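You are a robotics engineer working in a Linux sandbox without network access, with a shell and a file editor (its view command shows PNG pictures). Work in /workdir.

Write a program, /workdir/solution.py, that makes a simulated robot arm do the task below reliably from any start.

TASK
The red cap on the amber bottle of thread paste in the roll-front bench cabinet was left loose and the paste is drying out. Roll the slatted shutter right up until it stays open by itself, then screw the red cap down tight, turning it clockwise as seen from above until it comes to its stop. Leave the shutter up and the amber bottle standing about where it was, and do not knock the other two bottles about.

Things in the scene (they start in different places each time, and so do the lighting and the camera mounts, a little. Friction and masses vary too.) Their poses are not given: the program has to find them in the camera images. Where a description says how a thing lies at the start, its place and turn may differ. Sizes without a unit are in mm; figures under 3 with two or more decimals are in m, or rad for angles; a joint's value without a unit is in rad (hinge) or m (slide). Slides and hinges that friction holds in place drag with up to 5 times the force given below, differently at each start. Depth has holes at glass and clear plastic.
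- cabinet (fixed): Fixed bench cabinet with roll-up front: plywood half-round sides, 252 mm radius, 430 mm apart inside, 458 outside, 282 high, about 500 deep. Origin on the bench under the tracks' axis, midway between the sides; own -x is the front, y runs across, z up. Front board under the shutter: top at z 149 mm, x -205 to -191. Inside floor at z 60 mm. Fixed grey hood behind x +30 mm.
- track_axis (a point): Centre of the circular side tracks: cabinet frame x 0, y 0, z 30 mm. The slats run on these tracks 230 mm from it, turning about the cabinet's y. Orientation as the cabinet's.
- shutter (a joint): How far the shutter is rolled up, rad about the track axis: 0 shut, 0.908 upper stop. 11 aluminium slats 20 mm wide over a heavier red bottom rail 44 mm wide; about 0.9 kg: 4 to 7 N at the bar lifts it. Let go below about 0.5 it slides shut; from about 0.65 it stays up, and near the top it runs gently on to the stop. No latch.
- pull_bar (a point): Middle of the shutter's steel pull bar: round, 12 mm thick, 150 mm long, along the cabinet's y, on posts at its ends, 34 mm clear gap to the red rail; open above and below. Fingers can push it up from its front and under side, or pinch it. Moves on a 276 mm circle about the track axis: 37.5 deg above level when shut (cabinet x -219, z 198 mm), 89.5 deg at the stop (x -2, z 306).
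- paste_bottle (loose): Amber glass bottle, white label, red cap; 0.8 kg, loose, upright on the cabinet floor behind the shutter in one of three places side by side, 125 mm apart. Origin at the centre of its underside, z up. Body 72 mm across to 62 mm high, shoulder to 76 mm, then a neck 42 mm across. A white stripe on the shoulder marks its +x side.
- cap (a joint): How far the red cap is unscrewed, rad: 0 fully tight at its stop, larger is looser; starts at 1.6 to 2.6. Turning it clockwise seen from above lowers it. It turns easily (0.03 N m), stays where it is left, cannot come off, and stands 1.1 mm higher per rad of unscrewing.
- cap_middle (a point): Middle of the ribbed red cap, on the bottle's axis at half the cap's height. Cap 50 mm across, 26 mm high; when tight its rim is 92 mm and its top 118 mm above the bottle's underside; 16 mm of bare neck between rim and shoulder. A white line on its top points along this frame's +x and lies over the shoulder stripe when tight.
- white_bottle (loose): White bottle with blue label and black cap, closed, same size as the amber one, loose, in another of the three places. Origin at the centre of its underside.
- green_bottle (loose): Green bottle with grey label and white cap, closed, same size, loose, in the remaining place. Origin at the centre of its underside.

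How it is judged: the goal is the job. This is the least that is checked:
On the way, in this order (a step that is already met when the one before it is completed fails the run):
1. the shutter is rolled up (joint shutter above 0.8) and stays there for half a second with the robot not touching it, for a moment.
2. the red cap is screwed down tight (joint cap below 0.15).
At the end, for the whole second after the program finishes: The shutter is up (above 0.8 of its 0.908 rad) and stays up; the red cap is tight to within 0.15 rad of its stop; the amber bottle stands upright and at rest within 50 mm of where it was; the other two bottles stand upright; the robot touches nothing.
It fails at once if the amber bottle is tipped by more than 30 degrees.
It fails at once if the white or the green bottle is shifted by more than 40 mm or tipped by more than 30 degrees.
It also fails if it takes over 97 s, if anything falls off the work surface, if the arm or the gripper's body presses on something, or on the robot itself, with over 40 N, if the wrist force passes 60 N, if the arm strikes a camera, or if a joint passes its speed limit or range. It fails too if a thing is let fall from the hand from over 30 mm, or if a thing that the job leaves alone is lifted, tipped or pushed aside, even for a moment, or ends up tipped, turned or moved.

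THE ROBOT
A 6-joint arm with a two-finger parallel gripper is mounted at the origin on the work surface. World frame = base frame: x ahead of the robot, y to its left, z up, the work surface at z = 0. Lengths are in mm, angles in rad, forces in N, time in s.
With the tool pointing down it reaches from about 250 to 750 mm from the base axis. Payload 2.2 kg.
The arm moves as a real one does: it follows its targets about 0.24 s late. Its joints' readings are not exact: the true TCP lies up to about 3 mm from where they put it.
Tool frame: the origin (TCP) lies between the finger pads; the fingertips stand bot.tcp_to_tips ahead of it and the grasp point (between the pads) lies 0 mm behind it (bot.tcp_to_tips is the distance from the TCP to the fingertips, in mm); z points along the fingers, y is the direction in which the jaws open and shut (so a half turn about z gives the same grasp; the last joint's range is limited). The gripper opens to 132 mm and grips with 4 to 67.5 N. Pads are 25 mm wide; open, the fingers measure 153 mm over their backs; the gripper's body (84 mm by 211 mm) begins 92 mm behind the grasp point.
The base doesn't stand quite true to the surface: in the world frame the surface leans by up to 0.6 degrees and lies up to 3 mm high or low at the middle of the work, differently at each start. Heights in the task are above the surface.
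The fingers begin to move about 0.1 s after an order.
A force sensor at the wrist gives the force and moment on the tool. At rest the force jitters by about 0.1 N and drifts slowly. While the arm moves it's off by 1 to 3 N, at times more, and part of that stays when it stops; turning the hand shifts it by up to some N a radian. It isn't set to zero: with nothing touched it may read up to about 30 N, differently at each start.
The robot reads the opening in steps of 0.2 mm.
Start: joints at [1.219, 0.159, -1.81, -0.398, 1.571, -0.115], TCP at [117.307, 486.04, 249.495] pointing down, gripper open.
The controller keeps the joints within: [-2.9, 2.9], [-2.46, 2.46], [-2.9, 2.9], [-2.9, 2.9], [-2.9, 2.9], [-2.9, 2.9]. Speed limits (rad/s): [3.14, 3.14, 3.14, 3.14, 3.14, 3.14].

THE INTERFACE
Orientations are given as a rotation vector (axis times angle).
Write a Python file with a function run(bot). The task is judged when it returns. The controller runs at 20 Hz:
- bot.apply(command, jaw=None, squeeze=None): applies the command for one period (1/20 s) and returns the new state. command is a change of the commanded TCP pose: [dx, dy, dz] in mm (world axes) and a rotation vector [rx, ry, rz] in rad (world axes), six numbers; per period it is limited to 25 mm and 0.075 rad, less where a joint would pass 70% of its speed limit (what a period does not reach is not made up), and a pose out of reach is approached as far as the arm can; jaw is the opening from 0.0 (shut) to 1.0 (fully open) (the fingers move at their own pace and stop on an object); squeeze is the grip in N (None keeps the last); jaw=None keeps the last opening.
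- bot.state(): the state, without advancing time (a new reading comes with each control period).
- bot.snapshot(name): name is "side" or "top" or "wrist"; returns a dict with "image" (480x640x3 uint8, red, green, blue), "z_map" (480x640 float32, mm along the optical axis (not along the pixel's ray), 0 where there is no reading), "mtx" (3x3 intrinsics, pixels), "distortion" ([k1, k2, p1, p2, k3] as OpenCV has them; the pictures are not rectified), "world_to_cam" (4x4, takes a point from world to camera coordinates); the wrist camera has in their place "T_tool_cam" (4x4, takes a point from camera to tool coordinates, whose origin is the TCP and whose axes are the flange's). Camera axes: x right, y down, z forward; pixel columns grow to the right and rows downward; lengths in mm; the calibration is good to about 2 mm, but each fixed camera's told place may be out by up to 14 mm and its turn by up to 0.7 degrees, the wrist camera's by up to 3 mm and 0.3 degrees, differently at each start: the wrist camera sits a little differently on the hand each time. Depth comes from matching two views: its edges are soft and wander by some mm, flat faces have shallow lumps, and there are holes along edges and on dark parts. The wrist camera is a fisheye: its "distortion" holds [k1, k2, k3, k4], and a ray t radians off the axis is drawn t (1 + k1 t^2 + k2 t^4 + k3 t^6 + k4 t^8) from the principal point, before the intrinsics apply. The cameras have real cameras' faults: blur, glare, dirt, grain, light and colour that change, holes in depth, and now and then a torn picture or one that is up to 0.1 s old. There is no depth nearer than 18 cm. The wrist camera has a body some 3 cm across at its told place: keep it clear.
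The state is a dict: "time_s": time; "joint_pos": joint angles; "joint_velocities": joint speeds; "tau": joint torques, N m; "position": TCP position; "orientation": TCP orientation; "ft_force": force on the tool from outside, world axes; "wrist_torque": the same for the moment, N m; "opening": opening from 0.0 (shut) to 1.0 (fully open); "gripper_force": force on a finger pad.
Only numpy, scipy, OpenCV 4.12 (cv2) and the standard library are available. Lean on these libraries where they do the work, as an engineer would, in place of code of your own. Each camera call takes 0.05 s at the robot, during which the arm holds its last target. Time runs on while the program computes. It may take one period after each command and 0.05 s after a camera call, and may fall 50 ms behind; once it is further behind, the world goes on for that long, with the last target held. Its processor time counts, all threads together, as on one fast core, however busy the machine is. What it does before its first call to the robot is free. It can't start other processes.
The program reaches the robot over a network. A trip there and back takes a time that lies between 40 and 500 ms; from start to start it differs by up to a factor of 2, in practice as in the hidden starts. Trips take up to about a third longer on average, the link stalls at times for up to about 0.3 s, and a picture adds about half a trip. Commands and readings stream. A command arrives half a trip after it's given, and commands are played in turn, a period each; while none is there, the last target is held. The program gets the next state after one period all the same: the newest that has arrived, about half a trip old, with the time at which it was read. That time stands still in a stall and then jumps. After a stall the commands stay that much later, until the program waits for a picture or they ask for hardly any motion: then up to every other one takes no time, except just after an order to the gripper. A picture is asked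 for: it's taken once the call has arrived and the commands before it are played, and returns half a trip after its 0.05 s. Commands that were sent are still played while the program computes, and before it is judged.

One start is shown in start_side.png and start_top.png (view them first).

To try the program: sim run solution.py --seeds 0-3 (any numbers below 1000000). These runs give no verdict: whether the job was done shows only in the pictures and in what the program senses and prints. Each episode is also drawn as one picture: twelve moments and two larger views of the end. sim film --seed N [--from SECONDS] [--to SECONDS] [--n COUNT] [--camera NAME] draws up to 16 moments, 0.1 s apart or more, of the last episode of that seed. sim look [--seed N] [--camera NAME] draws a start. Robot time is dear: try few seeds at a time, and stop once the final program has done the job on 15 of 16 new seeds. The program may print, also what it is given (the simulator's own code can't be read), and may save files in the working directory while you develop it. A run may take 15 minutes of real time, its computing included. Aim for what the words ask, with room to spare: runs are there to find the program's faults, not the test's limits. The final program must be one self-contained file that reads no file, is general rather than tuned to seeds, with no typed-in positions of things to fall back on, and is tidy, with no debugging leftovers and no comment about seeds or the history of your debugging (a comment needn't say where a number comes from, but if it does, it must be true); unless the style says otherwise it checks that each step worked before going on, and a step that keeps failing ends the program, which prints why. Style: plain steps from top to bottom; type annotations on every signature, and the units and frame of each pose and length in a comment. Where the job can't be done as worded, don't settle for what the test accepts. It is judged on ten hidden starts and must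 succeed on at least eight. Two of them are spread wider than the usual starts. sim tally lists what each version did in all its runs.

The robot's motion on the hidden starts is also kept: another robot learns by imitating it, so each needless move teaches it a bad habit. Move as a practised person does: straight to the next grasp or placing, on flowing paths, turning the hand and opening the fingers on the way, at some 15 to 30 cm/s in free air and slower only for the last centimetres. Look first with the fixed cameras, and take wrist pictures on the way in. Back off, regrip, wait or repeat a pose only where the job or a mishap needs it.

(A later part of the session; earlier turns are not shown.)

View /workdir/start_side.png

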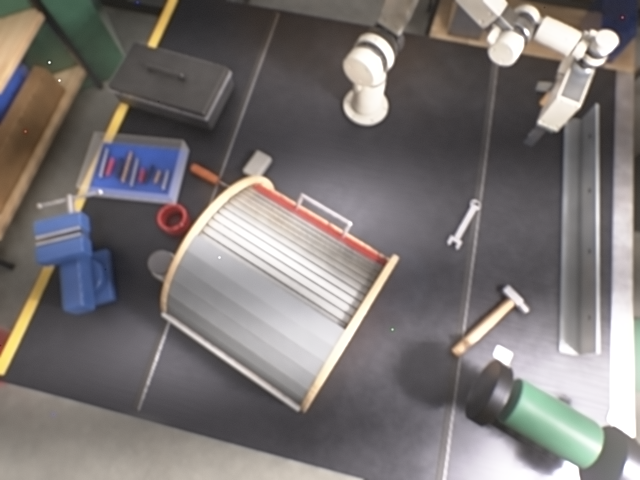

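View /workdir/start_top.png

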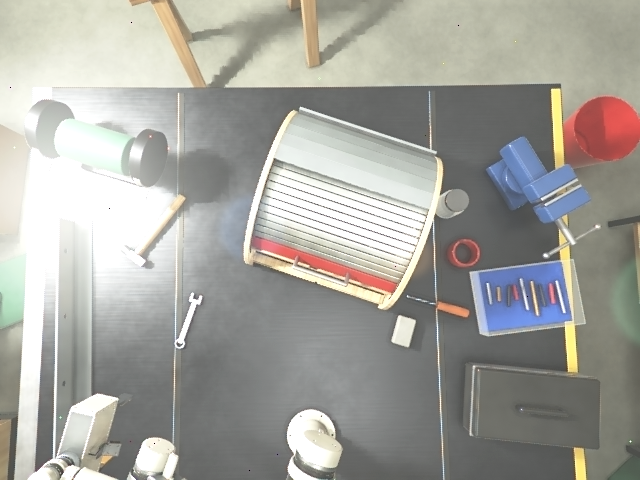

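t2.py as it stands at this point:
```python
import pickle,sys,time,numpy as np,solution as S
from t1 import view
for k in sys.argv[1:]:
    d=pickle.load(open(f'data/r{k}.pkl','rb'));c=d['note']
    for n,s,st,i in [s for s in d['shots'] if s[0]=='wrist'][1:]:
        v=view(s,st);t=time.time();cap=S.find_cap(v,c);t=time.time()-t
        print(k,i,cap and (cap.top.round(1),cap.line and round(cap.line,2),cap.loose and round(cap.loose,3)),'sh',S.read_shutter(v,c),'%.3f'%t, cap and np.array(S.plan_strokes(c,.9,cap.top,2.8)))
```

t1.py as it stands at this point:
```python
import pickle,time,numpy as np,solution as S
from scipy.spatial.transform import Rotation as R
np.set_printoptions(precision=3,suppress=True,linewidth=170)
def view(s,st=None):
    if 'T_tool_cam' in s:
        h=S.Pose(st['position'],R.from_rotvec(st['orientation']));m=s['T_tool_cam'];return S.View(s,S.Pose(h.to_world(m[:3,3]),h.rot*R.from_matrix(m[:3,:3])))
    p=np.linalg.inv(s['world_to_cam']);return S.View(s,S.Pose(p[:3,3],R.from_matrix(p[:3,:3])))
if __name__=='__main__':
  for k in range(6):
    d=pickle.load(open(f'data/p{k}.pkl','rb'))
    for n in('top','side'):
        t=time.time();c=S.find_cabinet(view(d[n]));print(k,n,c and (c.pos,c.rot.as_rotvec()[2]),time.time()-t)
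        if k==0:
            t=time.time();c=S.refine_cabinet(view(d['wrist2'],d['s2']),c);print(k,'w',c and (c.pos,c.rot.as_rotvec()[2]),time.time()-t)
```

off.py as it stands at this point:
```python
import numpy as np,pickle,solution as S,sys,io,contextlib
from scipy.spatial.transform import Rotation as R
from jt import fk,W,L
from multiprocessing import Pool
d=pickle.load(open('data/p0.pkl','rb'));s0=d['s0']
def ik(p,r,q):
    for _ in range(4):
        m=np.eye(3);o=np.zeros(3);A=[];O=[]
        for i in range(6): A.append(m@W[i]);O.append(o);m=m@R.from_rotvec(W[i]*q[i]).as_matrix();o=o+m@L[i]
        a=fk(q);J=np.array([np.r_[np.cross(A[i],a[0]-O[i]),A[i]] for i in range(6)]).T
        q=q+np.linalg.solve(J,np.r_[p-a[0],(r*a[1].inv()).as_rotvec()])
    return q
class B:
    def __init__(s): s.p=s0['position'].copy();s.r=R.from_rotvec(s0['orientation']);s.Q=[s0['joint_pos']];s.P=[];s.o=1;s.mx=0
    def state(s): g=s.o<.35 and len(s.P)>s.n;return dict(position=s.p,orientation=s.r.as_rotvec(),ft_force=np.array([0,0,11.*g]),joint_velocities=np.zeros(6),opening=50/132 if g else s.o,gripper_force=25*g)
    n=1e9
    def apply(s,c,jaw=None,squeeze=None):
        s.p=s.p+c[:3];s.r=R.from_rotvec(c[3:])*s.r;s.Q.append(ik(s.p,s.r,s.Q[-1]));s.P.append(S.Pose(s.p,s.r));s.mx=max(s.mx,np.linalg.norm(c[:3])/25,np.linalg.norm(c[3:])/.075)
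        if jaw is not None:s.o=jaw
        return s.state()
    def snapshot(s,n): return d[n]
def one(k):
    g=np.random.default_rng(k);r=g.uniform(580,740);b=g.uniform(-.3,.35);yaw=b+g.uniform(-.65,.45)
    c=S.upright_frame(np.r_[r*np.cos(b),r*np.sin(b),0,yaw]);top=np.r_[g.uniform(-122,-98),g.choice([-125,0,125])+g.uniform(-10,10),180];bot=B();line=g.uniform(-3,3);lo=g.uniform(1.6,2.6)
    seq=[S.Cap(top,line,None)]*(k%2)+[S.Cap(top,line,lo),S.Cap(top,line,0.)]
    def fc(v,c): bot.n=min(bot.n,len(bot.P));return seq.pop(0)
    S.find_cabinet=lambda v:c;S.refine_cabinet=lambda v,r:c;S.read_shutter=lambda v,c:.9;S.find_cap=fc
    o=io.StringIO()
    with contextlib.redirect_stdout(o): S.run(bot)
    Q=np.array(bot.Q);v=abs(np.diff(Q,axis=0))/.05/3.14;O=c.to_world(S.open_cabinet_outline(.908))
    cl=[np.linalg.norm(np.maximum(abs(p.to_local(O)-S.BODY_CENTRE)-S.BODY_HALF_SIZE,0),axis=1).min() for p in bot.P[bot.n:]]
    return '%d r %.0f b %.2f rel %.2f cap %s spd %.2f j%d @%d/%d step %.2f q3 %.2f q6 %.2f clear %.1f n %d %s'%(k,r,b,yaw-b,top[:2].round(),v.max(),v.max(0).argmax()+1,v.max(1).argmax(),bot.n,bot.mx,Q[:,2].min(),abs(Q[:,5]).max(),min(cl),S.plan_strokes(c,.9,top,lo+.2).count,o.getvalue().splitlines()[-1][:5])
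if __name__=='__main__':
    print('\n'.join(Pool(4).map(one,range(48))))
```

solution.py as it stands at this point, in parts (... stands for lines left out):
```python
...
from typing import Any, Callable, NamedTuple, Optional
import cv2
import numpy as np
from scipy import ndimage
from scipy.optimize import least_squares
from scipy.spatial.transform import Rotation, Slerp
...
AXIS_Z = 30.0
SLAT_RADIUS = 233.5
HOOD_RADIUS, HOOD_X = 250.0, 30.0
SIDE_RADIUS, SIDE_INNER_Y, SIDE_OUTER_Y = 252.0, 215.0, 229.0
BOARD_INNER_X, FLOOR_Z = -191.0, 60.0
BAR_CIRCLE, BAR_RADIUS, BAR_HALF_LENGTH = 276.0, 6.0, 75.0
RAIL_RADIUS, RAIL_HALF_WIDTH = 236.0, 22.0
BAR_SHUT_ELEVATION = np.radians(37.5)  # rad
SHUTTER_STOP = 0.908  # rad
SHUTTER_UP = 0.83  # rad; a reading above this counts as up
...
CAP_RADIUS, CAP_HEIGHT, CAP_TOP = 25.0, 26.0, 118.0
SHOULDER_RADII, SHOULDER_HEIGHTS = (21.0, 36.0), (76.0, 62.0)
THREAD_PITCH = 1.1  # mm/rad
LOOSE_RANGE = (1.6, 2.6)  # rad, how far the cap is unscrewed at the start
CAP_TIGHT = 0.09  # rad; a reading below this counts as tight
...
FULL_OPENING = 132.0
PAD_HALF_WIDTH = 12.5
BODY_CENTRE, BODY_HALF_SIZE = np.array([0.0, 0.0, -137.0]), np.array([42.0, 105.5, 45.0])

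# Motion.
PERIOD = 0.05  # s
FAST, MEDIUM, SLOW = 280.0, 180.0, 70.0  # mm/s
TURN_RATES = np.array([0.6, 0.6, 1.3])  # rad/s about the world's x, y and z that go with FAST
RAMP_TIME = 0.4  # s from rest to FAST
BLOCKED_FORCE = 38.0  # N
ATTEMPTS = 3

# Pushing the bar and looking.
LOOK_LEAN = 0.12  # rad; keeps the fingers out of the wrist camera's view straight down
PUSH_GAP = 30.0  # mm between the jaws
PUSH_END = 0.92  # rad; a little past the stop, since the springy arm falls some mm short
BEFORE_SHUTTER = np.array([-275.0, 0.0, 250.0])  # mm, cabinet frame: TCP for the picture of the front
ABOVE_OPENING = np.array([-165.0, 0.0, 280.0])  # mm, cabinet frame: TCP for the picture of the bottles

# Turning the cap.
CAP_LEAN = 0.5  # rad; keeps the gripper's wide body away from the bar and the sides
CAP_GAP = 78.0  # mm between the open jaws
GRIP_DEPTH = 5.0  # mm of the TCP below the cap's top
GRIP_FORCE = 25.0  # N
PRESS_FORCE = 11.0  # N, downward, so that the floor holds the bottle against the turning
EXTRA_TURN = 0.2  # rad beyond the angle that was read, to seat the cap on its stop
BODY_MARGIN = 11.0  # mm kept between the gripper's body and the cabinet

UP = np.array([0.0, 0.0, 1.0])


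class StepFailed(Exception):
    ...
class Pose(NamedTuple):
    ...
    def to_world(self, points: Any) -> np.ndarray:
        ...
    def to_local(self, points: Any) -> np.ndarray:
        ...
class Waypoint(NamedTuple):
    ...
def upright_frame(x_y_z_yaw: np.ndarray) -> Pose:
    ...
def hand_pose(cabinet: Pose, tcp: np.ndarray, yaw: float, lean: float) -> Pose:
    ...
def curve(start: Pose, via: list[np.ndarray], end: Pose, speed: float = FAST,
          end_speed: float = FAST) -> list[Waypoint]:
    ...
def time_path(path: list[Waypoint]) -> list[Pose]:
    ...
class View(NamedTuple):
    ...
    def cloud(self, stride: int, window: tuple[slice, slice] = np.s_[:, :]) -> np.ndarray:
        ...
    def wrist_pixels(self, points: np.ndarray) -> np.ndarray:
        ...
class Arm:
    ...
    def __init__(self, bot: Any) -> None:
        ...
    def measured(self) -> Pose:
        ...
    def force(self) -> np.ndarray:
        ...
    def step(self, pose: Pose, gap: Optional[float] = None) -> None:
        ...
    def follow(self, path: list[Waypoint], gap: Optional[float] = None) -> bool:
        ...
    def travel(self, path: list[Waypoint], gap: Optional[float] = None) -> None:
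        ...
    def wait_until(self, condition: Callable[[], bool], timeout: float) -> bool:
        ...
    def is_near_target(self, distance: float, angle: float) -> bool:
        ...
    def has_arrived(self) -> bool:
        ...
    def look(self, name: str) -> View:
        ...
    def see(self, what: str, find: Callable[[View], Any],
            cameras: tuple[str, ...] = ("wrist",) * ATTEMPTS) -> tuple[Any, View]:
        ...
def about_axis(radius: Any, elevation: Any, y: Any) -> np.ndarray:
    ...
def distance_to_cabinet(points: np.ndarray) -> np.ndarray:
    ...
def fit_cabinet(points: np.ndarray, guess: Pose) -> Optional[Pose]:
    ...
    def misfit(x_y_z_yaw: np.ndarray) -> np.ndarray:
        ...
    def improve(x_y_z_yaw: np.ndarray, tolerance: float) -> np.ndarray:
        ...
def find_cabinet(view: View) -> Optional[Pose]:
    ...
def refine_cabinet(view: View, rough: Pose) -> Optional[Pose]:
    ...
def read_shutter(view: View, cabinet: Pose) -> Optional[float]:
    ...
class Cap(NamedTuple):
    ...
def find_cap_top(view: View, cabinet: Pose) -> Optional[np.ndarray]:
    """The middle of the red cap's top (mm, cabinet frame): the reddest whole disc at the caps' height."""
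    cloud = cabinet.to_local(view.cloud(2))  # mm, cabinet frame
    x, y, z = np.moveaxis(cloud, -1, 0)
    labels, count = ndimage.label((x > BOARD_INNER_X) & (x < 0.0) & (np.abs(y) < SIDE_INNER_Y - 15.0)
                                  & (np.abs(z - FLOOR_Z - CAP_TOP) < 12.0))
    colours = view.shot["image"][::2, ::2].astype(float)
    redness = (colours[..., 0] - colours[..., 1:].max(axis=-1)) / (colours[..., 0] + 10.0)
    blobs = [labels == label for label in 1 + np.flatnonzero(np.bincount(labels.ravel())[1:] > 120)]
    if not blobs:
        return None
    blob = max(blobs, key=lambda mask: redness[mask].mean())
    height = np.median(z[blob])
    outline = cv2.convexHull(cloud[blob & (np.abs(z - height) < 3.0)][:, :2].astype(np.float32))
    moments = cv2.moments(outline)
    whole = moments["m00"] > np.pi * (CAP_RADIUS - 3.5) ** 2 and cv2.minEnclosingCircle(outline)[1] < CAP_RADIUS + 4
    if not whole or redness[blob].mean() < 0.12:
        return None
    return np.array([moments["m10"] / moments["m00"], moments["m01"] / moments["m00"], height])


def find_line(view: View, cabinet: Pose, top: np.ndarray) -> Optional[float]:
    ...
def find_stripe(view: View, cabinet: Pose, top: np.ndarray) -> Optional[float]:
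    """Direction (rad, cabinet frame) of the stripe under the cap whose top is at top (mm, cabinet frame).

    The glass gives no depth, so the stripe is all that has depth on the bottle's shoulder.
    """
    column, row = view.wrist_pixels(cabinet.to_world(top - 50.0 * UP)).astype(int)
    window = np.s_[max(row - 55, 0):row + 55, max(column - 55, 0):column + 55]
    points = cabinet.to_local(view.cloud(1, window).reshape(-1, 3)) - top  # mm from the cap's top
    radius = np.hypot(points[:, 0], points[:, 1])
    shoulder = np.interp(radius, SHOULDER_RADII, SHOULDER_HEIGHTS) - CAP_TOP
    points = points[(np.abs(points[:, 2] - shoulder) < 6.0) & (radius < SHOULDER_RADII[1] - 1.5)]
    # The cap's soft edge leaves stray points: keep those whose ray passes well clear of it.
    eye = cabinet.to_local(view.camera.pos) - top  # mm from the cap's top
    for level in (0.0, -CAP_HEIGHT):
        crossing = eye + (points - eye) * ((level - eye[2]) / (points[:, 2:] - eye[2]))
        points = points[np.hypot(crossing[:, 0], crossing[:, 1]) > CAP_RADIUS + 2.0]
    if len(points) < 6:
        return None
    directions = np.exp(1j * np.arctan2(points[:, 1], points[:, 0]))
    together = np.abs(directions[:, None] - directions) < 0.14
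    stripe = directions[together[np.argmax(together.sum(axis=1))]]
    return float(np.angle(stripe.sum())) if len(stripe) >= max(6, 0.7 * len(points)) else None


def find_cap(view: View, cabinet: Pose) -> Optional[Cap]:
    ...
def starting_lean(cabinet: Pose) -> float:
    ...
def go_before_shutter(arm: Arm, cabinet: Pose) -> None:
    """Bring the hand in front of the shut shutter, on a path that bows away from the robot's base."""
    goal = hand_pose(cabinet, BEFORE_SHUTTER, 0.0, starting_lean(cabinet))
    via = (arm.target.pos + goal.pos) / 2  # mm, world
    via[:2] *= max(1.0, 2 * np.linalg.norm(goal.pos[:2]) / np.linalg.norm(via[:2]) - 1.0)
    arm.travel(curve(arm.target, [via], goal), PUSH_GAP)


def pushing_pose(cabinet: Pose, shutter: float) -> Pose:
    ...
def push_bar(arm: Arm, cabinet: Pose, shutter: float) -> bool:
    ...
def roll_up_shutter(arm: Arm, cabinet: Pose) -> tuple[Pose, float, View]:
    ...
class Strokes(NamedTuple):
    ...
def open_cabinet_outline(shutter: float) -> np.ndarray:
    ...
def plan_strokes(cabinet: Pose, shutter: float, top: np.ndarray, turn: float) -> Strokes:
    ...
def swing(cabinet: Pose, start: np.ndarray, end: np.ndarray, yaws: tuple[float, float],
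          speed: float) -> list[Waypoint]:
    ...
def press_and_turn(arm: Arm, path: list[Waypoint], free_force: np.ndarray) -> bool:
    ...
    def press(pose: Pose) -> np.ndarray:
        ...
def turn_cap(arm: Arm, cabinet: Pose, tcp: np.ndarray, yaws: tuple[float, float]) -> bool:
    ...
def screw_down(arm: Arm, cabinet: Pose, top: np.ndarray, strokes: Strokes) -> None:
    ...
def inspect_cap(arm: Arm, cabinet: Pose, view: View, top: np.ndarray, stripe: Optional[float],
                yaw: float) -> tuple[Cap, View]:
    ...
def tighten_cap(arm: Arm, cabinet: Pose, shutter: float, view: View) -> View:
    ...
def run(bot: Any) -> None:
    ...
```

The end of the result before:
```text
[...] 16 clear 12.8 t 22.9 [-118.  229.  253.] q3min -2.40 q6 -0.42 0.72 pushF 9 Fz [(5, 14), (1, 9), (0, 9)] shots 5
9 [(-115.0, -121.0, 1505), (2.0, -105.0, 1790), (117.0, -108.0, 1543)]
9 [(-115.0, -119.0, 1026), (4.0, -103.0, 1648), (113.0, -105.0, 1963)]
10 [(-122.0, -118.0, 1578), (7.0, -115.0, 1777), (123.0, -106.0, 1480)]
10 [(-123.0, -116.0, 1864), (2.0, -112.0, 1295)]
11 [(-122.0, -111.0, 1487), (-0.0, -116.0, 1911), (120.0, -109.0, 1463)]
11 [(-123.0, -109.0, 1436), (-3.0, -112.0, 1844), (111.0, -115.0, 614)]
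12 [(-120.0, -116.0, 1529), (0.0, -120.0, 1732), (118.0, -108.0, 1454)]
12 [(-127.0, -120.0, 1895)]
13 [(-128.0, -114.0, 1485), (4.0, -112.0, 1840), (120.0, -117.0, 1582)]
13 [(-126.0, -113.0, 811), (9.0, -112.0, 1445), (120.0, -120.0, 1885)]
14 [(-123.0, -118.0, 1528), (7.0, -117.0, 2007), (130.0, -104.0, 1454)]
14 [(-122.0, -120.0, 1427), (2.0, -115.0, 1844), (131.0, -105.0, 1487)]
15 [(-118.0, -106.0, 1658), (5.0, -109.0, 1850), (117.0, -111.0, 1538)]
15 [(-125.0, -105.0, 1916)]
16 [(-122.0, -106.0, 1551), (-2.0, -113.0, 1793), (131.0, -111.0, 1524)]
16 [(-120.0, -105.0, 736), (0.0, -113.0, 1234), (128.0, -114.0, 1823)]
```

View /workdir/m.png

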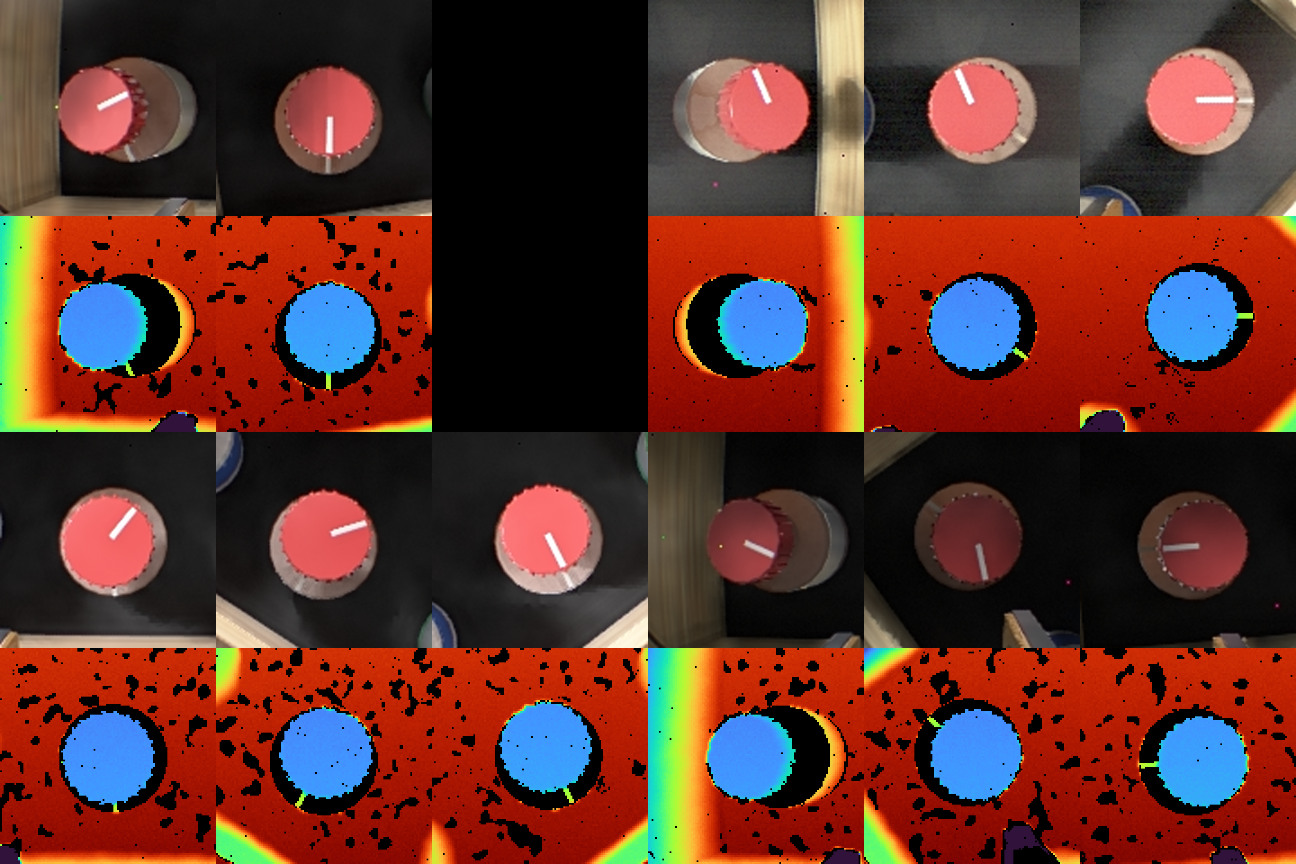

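```bash
cd /workdir; cp solution.py keep.py; L="1 2 3 4 6 7 8 9 10 11 12 13 14 15 16"; python3 t2.py $L | sed 's/ sh .*//' > a.txt; sed -i 's/> CAP_RADIUS + 2.0\]/> CAP_RADIUS + 1.0]/; s/(radius < SHOULDER_RADII\[1\] - 1.5)/(radius < SHOULDER_RADII[1] - 0.5)/' solution.py; python3 t2.py $L | sed 's/ sh .*//' > b.txt; paste a.txt b.txt | sed 's/(array(\[[^]]*\]),//g' | column -t
```

```text
bash: column: command not found
```

```bash
cd /workdir; paste a.txt b.txt | sed 's/(array(\[[^]]*\]),//g'
```

```text
1 134  -2.83, None)	1 134  -2.83, None)
2 125  1.23, None)	2 125  1.23, None)
2 153  1.22, None)	2 153  1.22, 1.776)
2 255  -0.36, None)	2 255  -0.36, None)
2 376  -1.9, None)	2 376  -1.9, 0.055)
2 431  -1.96, 0.019)	2 431  -1.96, 0.021)
3 131 None	3 131 None
3 160  -2.74, None)	3 160  -2.74, None)
3 242  2.6, None)	3 242  2.6, None)
3 332  1.7, None)	3 332  1.7, None)
3 422  0.81, None)	3 422  0.81, None)
3 512  -0.04, None)	3 512  -0.04, None)
3 556  0.01, None)	3 556  0.01, None)
4 137 None	4 137 None
4 166  -0.45, 2.345)	4 166  -0.45, 2.344)
4 248  -1.34, 1.439)	4 248  -1.34, 1.44)
4 338  -2.27, 0.705)	4 338  -2.27, 0.706)
4 428 None	4 428 None
4 518  2.78, -0.005)	4 518  2.78, 0.005)
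4 562  2.78, None)	4 562  2.78, -0.009)
6 132  -0.67, 2.199)	6 132  -0.67, 2.196)
6 332  -3.13, 0.019)	6 332  -3.13, 0.018)
7 140  0.5, 2.508)	7 140  0.5, 2.51)
7 346  -2.17, 0.012)	7 346  -2.17, 0.014)
8 155  0.8, 1.845)	8 155  0.8, 1.845)
8 364  -1.28, 0.172)	8 364  -1.28, 0.171)
8 478  -1.64, 0.016)	8 478  -1.64, 0.018)
9 162  0.8, 1.853)	9 162  0.8, 1.853)
9 386  -1.3, 0.001)	9 386  -1.3, 0.001)
10 148  -2.01, 2.296)	10 148  -2.01, 2.296)
10 377  1.75, 0.008)	10 377  1.75, 0.012)
11 153  2.36, None)	11 153  2.36, None)
11 180  2.41, 2.008)	11 180  2.41, 2.007)
11 395  0.19, 0.006)	11 395  0.19, 0.008)
12 159  0.05, None)	12 159  0.05, None)
12 186  0.2, 2.335)	12 186  0.2, 2.338)
12 478  -2.42, -0.012)	12 478  -2.42, -0.011)
13 171  -1.14, 1.946)	13 171  -1.14, 1.942)
13 407  2.97, 0.004)	13 407  2.97, 0.005)
14 162  -0.66, None)	14 162  -0.66, None)
14 190  -0.63, 2.464)	14 190  -0.63, 2.467)
14 445  2.95, 0.004)	14 445  2.95, 0.005)
15 158  0.34, None)	15 158  0.34, None)
15 184  0.48, 2.648)	15 184  0.48, 2.644)
15 456  -2.37, 0.006)	15 456  -2.37, 0.008)
16 157  -2.02, None)	16 157  -2.02, None)
16 193  -1.94, 2.534)	16 193  -1.94, 2.535)
16 476  1.58, 0.007)	16 476  1.58, 0.011)
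```

```bash
cd /workdir; cat > t3.py <<'E'
import pickle,sys,numpy as np,cv2,solution as S
from t1 import view
ims=[]
for k in(6,9,10,12,13,15,16):
    d=pickle.load(open(f'data/r{k}.pkl','rb'));c=d['note'];col=[]
    for s in(d['shots'][2],d['shots'][-1]):
        v=view(s[1],s[2]);top=S.find_cap_top(v,c);g=np.arange(-35,35,.25);P=top+np.stack([*np.meshgrid(-g,-g,indexing='ij'),np.zeros((280,280))],-1)
        px=v.wrist_pixels(c.to_world(P));im=cv2.remap(s[1]['image'][...,::-1].copy(),px,None,cv2.INTER_LINEAR);cv2.circle(im,(140,140),100,(0,255,0));cv2.circle(im,(140,140),2,(0,255,0));col.append(im)
    ims.append(np.vstack(col))
cv2.imwrite('m.png',np.hstack(ims))
E
python3 t3.py
```

View /workdir/m.png

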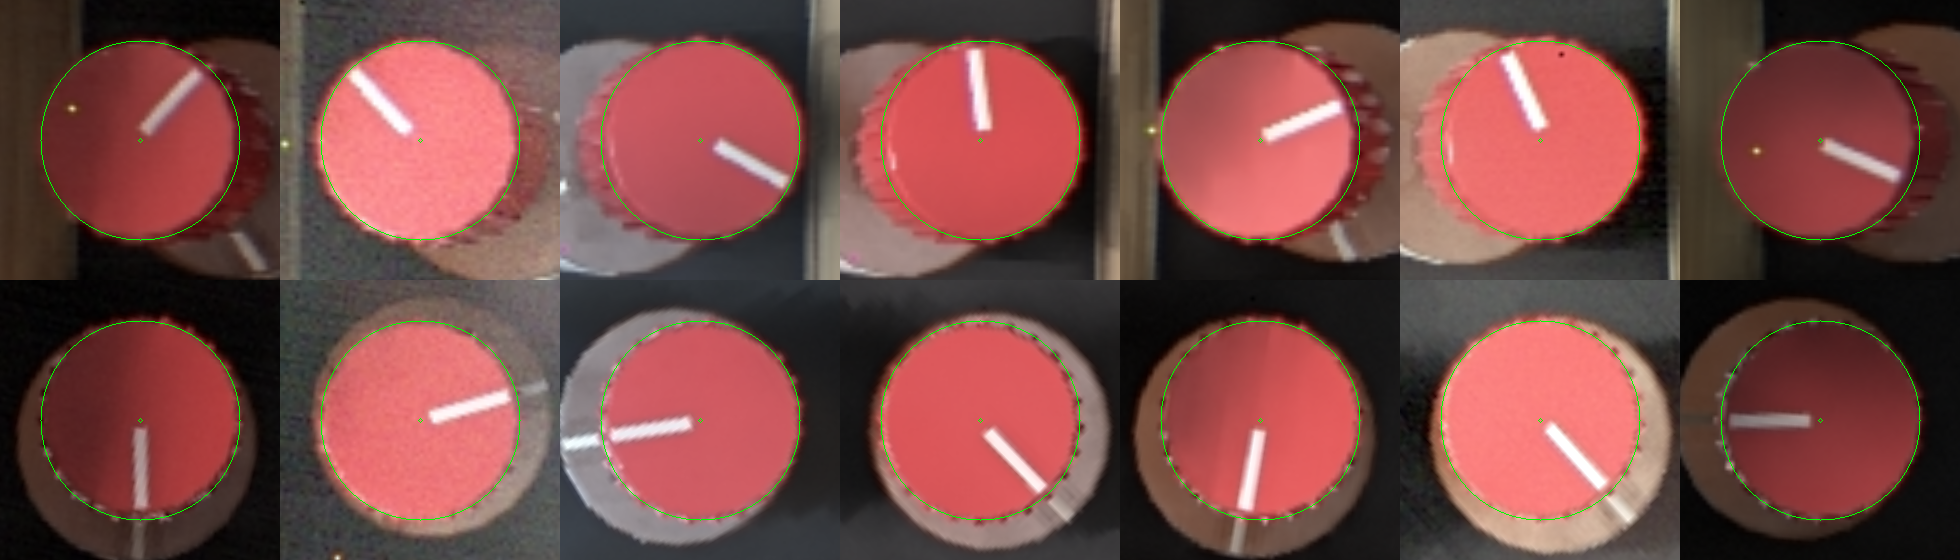

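```bash
cd /workdir; python3 - <<'E'
s=open('solution.py').read()
def rep(a,b):
    global s
    assert s.count(a)>=1,a
    s=s.replace(a,b)
rep('''    return np.array([moments["m10"] / moments["m00"], moments["m01"] / moments["m00"], height])
''','''    top = np.array([moments["m10"] / moments["m00"], moments["m01"] / moments["m00"], height])
    # Seen at a slant, the disc's soft edge takes in some of the near side and draws the middle that way.
    sight = top - cabinet.to_local(view.camera.pos)  # mm, cabinet frame
    top[:2] += 4.0 * sight[:2] / abs(sight[2])
    return top
''')
rep("EXTRA_TURN = 0.2 ","EXTRA_TURN = 0.25 ")
rep('''    whole = moments["m00"] > np.pi * (CAP_RADIUS - 3.5) ** 2 and cv2.minEnclosingCircle(outline)[1] < CAP_RADIUS + 4
''','''    _, outer_radius = cv2.minEnclosingCircle(outline)  # mm
    whole = moments["m00"] > np.pi * (CAP_RADIUS - 3.5) ** 2 and outer_radius < CAP_RADIUS + 4.0
''')
open('solution.py','w').write(s)
E
python3 t2.py 6 8 9 10 11 12 13 14 15 16 | sed 's/ sh .*//'
```

```text
6 132 (array([-116.1,  136.2,  182.8]), -0.78, 2.034)
6 332 (array([-112.1,  131.1,  180.5]), -3.13, 0.019)
8 155 (array([-107.7,  120.5,  180.6]), 0.75, 1.832)
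8 364 (array([-107.6,  111.9,  178.7]), -1.27, 0.168)
8 478 (array([-105.3,  107.5,  178.4]), -1.64, 0.015)
9 162 (array([-107.3,  120.6,  180.6]), 0.74, 1.835)
9 386 (array([-105.6,  113.4,  178.7]), -1.3, 0.002)
10 148 (array([-117.1, -124.8,  180.1]), -2.08, 2.242)
10 377 (array([-115.6, -123.9,  177.9]), 1.75, 0.012)
11 153 (array([-115.7,    0.4,  180.7]), 2.38, None)
11 180 (array([-114.2,   -1.8,  180.6]), 2.39, 1.985)
11 395 (array([-112.5,   -3.6,  178.4]), 0.19, 0.007)
12 159 (array([-115. , -122.7,  178.5]), 0.15, None)
12 186 (array([-114.9, -124.6,  179.6]), 0.18, 2.318)
12 478 (array([-118.7, -127. ,  177.1]), -2.42, -0.011)
13 171 (array([-116.6,  123.6,  182.3]), -1.19, 1.837)
13 407 (array([-119.5,  120.1,  179.2]), 2.97, 0.006)
14 162 (array([-117.5,    7.6,  180.9]), -0.67, None)
14 190 (array([-116.6,    8. ,  181. ]), -0.66, 2.439)
14 445 (array([-114.6,    2.1,  178. ]), 2.94, 0.006)
15 158 (array([-105.8, -120.8,  182.3]), 0.43, None)
15 184 (array([-105.1, -121.8,  182.3]), 0.46, 2.624)
15 456 (array([-104.4, -124.7,  179.5]), -2.37, 0.005)
16 157 (array([-111.3,  134.7,  181.7]), -1.97, None)
16 193 (array([-110.8,  134.3,  181. ]), -1.96, 2.509)
16 476 (array([-113.6,  126.6,  178. ]), 1.57, 0.009)
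```

```bash
cd /workdir; sim run solution.py --seeds 100-107 | sed 's/(forces smoothed.*limit)//'
```

```text
seed 100: ran (27.04 s)
  peaks : {'wrist_N': 20.45, 'joint_speed': 0.41}
  printed:
    The shutter stands at 0.92 rad.
    Turning the cap by 2.37 rad.
    The cap is -0.01 rad from its stop; the bottle has moved by 1 mm.
    Done: the cap is tight and the shutter stands at 0.92 rad.
seed 101: ran (23.22 s)
  peaks : {'wrist_N': 26.82, 'joint_speed': 0.45}
  printed:
    The shutter stands at 0.90 rad.
    Turning the cap by 2.23 rad.
    The cap is -0.01 rad from its stop; the bottle has moved by 4 mm.
    Done: the cap is tight and the shutter stands at 0.91 rad.
seed 102: ran (24.76 s)
  peaks : {'wrist_N': 30.38, 'joint_speed': 0.44}
  printed:
    The shutter stands at 0.91 rad.
    Turning the cap by 2.50 rad.
    The cap is 0.02 rad from its stop; the bottle has moved by 2 mm.
    Done: the cap is tight and the shutter stands at 0.91 rad.
seed 103: ran (25.59 s)
  peaks : {'wrist_N': 27.19, 'joint_speed': 0.45}
  printed:
    The shutter stands at 0.90 rad.
    Turning the cap by 2.75 rad.
    The cap is -0.00 rad from its stop; the bottle has moved by 6 mm.
    Done: the cap is tight and the shutter stands at 0.91 rad.
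seed 104: ran (22.25 s)
  peaks : {'wrist_N': 15.82, 'joint_speed': 0.44}
  printed:
    The shutter stands at 0.91 rad.
    Turning the cap by 2.10 rad.
    The cap is 0.00 rad from its stop; the bottle has moved by 3 mm.
    Done: the cap is tight and the shutter stands at 0.91 rad.
seed 105: ran (23.39 s)
  peaks : {'wrist_N': 19.99, 'joint_speed': 0.44}
  printed:
    The shutter stands at 0.92 rad.
    Turning the cap by 2.31 rad.
    The cap is -0.01 rad from its stop; the bottle has moved by 8 mm.
    Done: the cap is tight and the shutter stands at 0.91 rad.
seed 106: ran (23.47 s)
  peaks : {'wrist_N': 17.14, 'joint_speed': 0.46}
  printed:
    The shutter stands at 0.90 rad.
    Turning the cap by 2.28 rad.
    The cap is 0.01 rad from its stop; the bottle has moved by 4 mm.
    Done: the cap is tight and the shutter stands at 0.90 rad.
seed 107: ran (6.68 s)
  peaks : {'wrist_N': 58.99, 'joint_speed': 0.36}
  printed:
    Stopped: the hand ran into something on a path that should be free.
seed 100 drawn, picture: /workdir/pics/film_32_100.png
seed 101 drawn, picture: /workdir/pics/film_32_101.png
seed 102 drawn, picture: /workdir/pics/film_32_102.png
seed 103 drawn, picture: /workdir/pics/film_32_103.png
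seed 104 drawn, picture: /workdir/pics/film_32_104.png
seed 105 drawn, picture: /workdir/pics/film_32_105.png
seed 106 drawn, picture: /workdir/pics/film_32_106.png
seed 107 drawn, picture: /workdir/pics/film_32_107.png
8 run
```

```bash
cd /workdir; sim film --seed 107 --from 0 --to 4.5 --n 12 --camera top
```

View /workdir/pics/film_32_107.png

```text
picture: /workdir/pics/part_0_107.png
```

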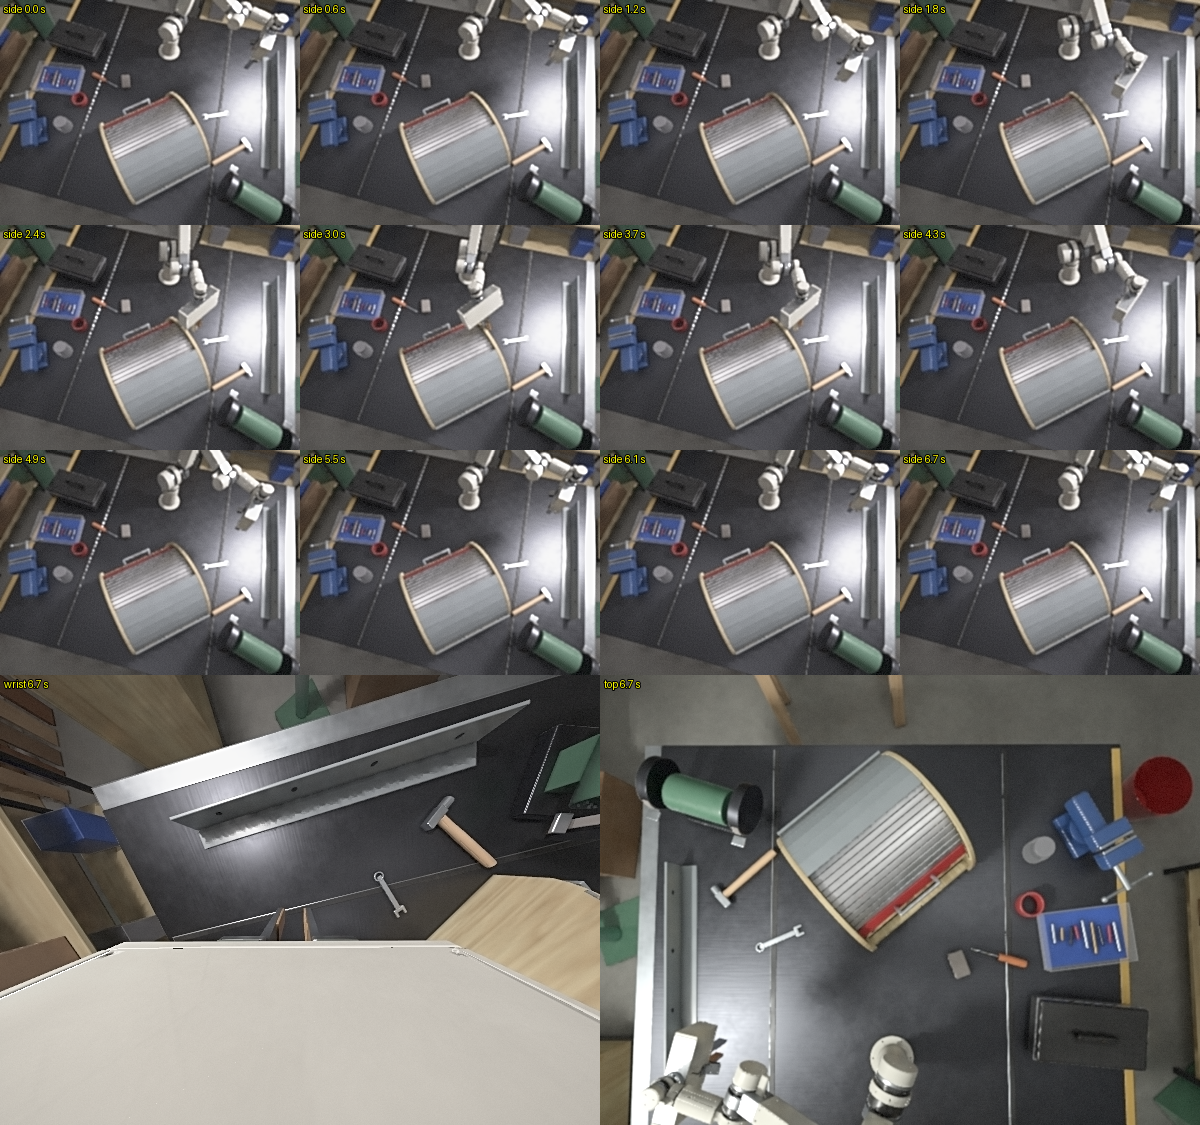

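```bash
cd /workdir; python3 - <<'E'
s=open('solution.py').read()
def rep(a,b):
    global s
    assert s.count(a)>=1,a
    s=s.replace(a,b)
rep('''on a path that bows away from the robot's base."""''','''between the robot's base and the cabinet."""''')
rep('''    via[:2] *= max(1.0, 2 * np.linalg.norm(goal.pos[:2]) / np.linalg.norm(via[:2]) - 1.0)
    arm.travel(curve(arm.target, [via], goal), PUSH_GAP)''','''    via[:2] *= max(1.0, BASE_BERTH / np.linalg.norm(via[:2]))
    in_front = np.minimum(cabinet.to_local(via), [BEFORE_SHUTTER[0], np.inf, np.inf])  # mm, cabinet frame
    arm.travel(curve(arm.target, [cabinet.to_world(in_front)], goal), PUSH_GAP)''')
rep("ATTEMPTS = 3\n","BASE_BERTH = 380.0  # mm from the base axis; a path that would pass nearer is bent outward\nATTEMPTS = 3\n")
open('solution.py','w').write(s)
s=open('off.py').read()
rep("r=g.uniform(580,740);b=g.uniform(-.3,.35);yaw=b+g.uniform(-.65,.45)","r=g.uniform(560,790);b=g.uniform(-.4,.45);yaw=b+g.uniform(-.9,.9)")
rep("    return '%d r","""    i1=next(i for i,p in enumerate(bot.P) if np.linalg.norm(c.to_local(p.pos)-S.BEFORE_SHUTTER)<1)
    pts=np.array([[x,y,z] for x in(-12,12) for y in(-40,40) for z in(11,-40)]+[[x,y,-92] for x in(-42,42) for y in(-105,105)])
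    first=min(S.distance_to_cabinet(c.to_local(p.to_world(pts))).min() for p in bot.P[:i1])
    return 'first %.0f '%first+'%d r""")
rep("range(48)","range(160)")
open('off.py','w').write(s)
E
python3 off.py > o.txt; echo first; sort -k2 -n o.txt | head -4; echo spd; sed 's/\(.*\)spd \([^ ]*\)/\2 \1/' o.txt | sort -n | tail -10; echo clear;  sed 's/\(.*\)clear \([^ ]*\)/\2 \1/' o.txt | sort -n | head -3; echo q3; sed 's/\(.*\)q3 \([^ ]*\)/\2 \1/' o.txt | sort -n | head -3;echo q6; sed 's/\(.*\)q6 \([^ ]*\)/\2 \1/' o.txt | sort -n | tail -2; grep -vc Done o.txt
```

```text
first
first 9 116 r 600 b 0.35 rel 0.82 cap [ -99. -123.] spd 0.47 j6 @273/148 step 0.84 q3 -2.43 q6 1.66 clear 8.6 n 3 Done:
first 19 150 r 561 b 0.39 rel 0.51 cap [-114.  130.] spd 0.65 j4 @271/134 step 0.83 q3 -2.76 q6 1.70 clear 12.0 n 2 Done:
first 31 112 r 587 b 0.32 rel 0.54 cap [-122.   -0.] spd 0.51 j4 @244/138 step 0.59 q3 -2.52 q6 2.12 clear 11.2 n 1 Done:
first 31 91 r 625 b 0.37 rel 0.57 cap [-115.    8.] spd 0.48 j6 @250/142 step 0.84 q3 -2.50 q6 1.73 clear 30.3 n 2 Done:
spd
0.53 first 56 67 r 655 b -0.29 rel 0.03 cap [-115.  124.]  j4 @73/153 step 0.87 q3 -2.67 q6 1.00 clear 9.5 n 2 Done:
0.53 first 56 78 r 656 b 0.38 rel 0.03 cap [-102. -124.]  j4 @53/133 step 0.83 q3 -2.67 q6 0.41 clear 12.0 n 3 Done:
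0.53 first 56 90 r 646 b 0.18 rel 0.03 cap [-112.   -7.]  j4 @59/138 step 0.86 q3 -2.68 q6 0.98 clear 28.1 n 2 Done:
0.53 first 57 136 r 589 b -0.34 rel -0.69 cap [-113. -125.]  j4 @177/154 step 0.86 q3 -2.64 q6 1.69 clear 10.9 n 2 Done:
0.54 first 56 48 r 649 b 0.11 rel 0.02 cap [-105.  132.]  j4 @61/140 step 0.83 q3 -2.67 q6 0.74 clear 11.1 n 3 Done:
0.55 first 55 75 r 609 b -0.27 rel 0.30 cap [-106.  130.]  j4 @354/150 step 0.84 q3 -2.64 q6 1.28 clear 8.2 n 3 Done:
0.55 first 57 25 r 597 b -0.40 rel -0.51 cap [-113. -131.]  j4 @186/152 step 0.85 q3 -2.63 q6 1.29 clear 14.2 n 3 Done:
0.58 first 55 34 r 561 b 0.34 rel -0.46 cap [-106. -119.]  j4 @150/127 step 0.83 q3 -2.71 q6 1.26 clear 9.8 n 3 Done:
0.65 first 19 150 r 561 b 0.39 rel 0.51 cap [-114.  130.]  j4 @271/134 step 0.83 q3 -2.76 q6 1.70 clear 12.0 n 2 Done:
157.78 first 58 66 r 772 b 0.19 rel -0.77 cap [-107.  132.]  j3 @334/147 step 0.86 q3 -26.55 q6 1.18 clear 12.7 n 3 Done:
clear
6.5 first 55 76 r 745 b 0.44 rel 0.33 cap [-105.  121.] spd 0.47 j6 @224/139 step 0.85 q3 -2.39 q6 1.28  n 3 Done:
7.4 first 49 94 r 615 b 0.27 rel 0.40 cap [-121. -130.] spd 0.47 j6 @236/138 step 0.84 q3 -2.58 q6 1.25  n 2 Done:
7.6 first 57 50 r 741 b 0.31 rel 0.09 cap [-99. 128.] spd 0.45 j6 @222/141 step 0.84 q3 -2.47 q6 0.83  n 3 Done:
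q3
-26.55 first 58 66 r 772 b 0.19 rel -0.77 cap [-107.  132.] spd 157.78 j3 @334/147 step 0.86  q6 1.18 clear 12.7 n 3 Done:
-2.76 first 19 150 r 561 b 0.39 rel 0.51 cap [-114.  130.] spd 0.65 j4 @271/134 step 0.83  q6 1.70 clear 12.0 n 2 Done:
-2.75 first 55 29 r 572 b 0.03 rel 0.03 cap [-116.  -10.] spd 0.53 j4 @60/136 step 0.84  q6 0.95 clear 42.4 n 2 Done:
q6
2.12 first 31 112 r 587 b 0.32 rel 0.54 cap [-122.   -0.] spd 0.51 j4 @244/138 step 0.59 q3 -2.52  clear 11.2 n 1 Done:
2.28 first 50 4 r 777 b 0.03 rel 0.86 cap [-120.   -2.] spd 0.38 j3 @149/161 step 0.60 q3 -2.37  clear 12.0 n 1 Done:
0
```

```bash
cd /workdir; sed -i 's|via = (arm.target.pos + goal.pos) / 2  # mm, world|via = (arm.target.pos + goal.pos) / 2 + 70.0 * UP  # mm, world|' solution.py; python3 off.py | sort -k2 -n | head -3; sim run solution.py --seeds 107,200,201,202,203,204,205,206,207 | sed 's/(forces smoothed.*limit)//' | grep -v printed
```

```text
first 29 116 r 600 b 0.35 rel 0.82 cap [ -99. -123.] spd 0.47 j6 @223/148 step 0.84 q3 -2.32 q6 1.66 clear 8.6 n 3 Done:
first 38 150 r 561 b 0.39 rel 0.51 cap [-114.  130.] spd 0.65 j4 @272/135 step 0.83 q3 -2.76 q6 1.70 clear 12.0 n 2 Done:
first 50 112 r 587 b 0.32 rel 0.54 cap [-122.   -0.] spd 0.51 j4 @244/138 step 0.59 q3 -2.52 q6 2.12 clear 11.2 n 1 Done:
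seed 107: ran (24.23 s)
  peaks : {'wrist_N': 30.71, 'joint_speed': 0.45}
    The shutter stands at 0.91 rad.
    Turning the cap by 2.62 rad.
    The cap is 0.03 rad from its stop; the bottle has moved by 10 mm.
    Done: the cap is tight and the shutter stands at 0.91 rad.
seed 200: ran (23.09 s)
  peaks : {'wrist_N': 15.87, 'joint_speed': 0.42}
    The shutter stands at 0.90 rad.
    Turning the cap by 2.31 rad.
    The cap is -0.01 rad from its stop; the bottle has moved by 1 mm.
    Done: the cap is tight and the shutter stands at 0.91 rad.
seed 201: ran (22.31 s)
  peaks : {'wrist_N': 26.66, 'joint_speed': 0.44}
    The shutter stands at 0.90 rad.
    Turning the cap by 2.08 rad.
    The cap is -0.00 rad from its stop; the bottle has moved by 4 mm.
    Done: the cap is tight and the shutter stands at 0.91 rad.
seed 202: ran (23.97 s)
  peaks : {'wrist_N': 18.14, 'joint_speed': 0.48}
    The shutter stands at 0.90 rad.
    Turning the cap by 2.31 rad.
    The cap is -0.01 rad from its stop; the bottle has moved by 6 mm.
    Done: the cap is tight and the shutter stands at 0.90 rad.
seed 203: ran (21.93 s)
  peaks : {'wrist_N': 28.69, 'joint_speed': 0.45}
    The shutter stands at 0.90 rad.
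    Turning the cap by 1.92 rad.
    The cap is 0.01 rad from its stop; the bottle has moved by 3 mm.
    Done: the cap is tight and the shutter stands at 0.91 rad.
seed 204: ran (17.87 s)
  peaks : {'wrist_N': 29.91, 'joint_speed': 0.32}
    The shutter stands at 0.90 rad.
    Turning the cap by 2.05 rad.
    The cap is 0.01 rad from its stop; the bottle has moved by 0 mm.
    Done: the cap is tight and the shutter stands at 0.90 rad.
seed 205: ran (21.77 s)
  peaks : {'wrist_N': 19.82, 'joint_speed': 0.43}
    The shutter stands at 0.91 rad.
    Turning the cap by 2.12 rad.
    The cap is -0.01 rad from its stop; the bottle has moved by 3 mm.
    Done: the cap is tight and the shutter stands at 0.90 rad.
seed 206: ran (22.8 s)
  peaks : {'wrist_N': 21.51, 'joint_speed': 0.44}
    The shutter stands at 0.91 rad.
    Turning the cap by 2.25 rad.
    The cap is 0.02 rad from its stop; the bottle has moved by 4 mm.
    Done: the cap is tight and the shutter stands at 0.91 rad.
seed 207: ran (22.42 s)
  peaks : {'wrist_N': 14.89, 'joint_speed': 0.45}
    The shutter stands at 0.91 rad.
    Turning the cap by 1.97 rad.
    The cap is -0.00 rad from its stop; the bottle has moved by 5 mm.
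    Done: the cap is tight and the shutter stands at 0.92 rad.
seed 107 drawn, picture: /workdir/pics/film_41_107.png
seed 200 drawn, picture: /workdir/pics/film_41_200.png
seed 201 drawn, picture: /workdir/pics/film_41_201.png
seed 202 drawn, picture: /workdir/pics/film_41_202.png
seed 203 drawn, picture: /workdir/pics/film_41_203.png
seed 204 drawn, picture: /workdir/pics/film_41_204.png
seed 205 drawn, picture: /workdir/pics/film_41_205.png
seed 206 drawn, picture: /workdir/pics/film_41_206.png
seed 207 drawn, picture: /workdir/pics/film_41_207.png
9 run
```

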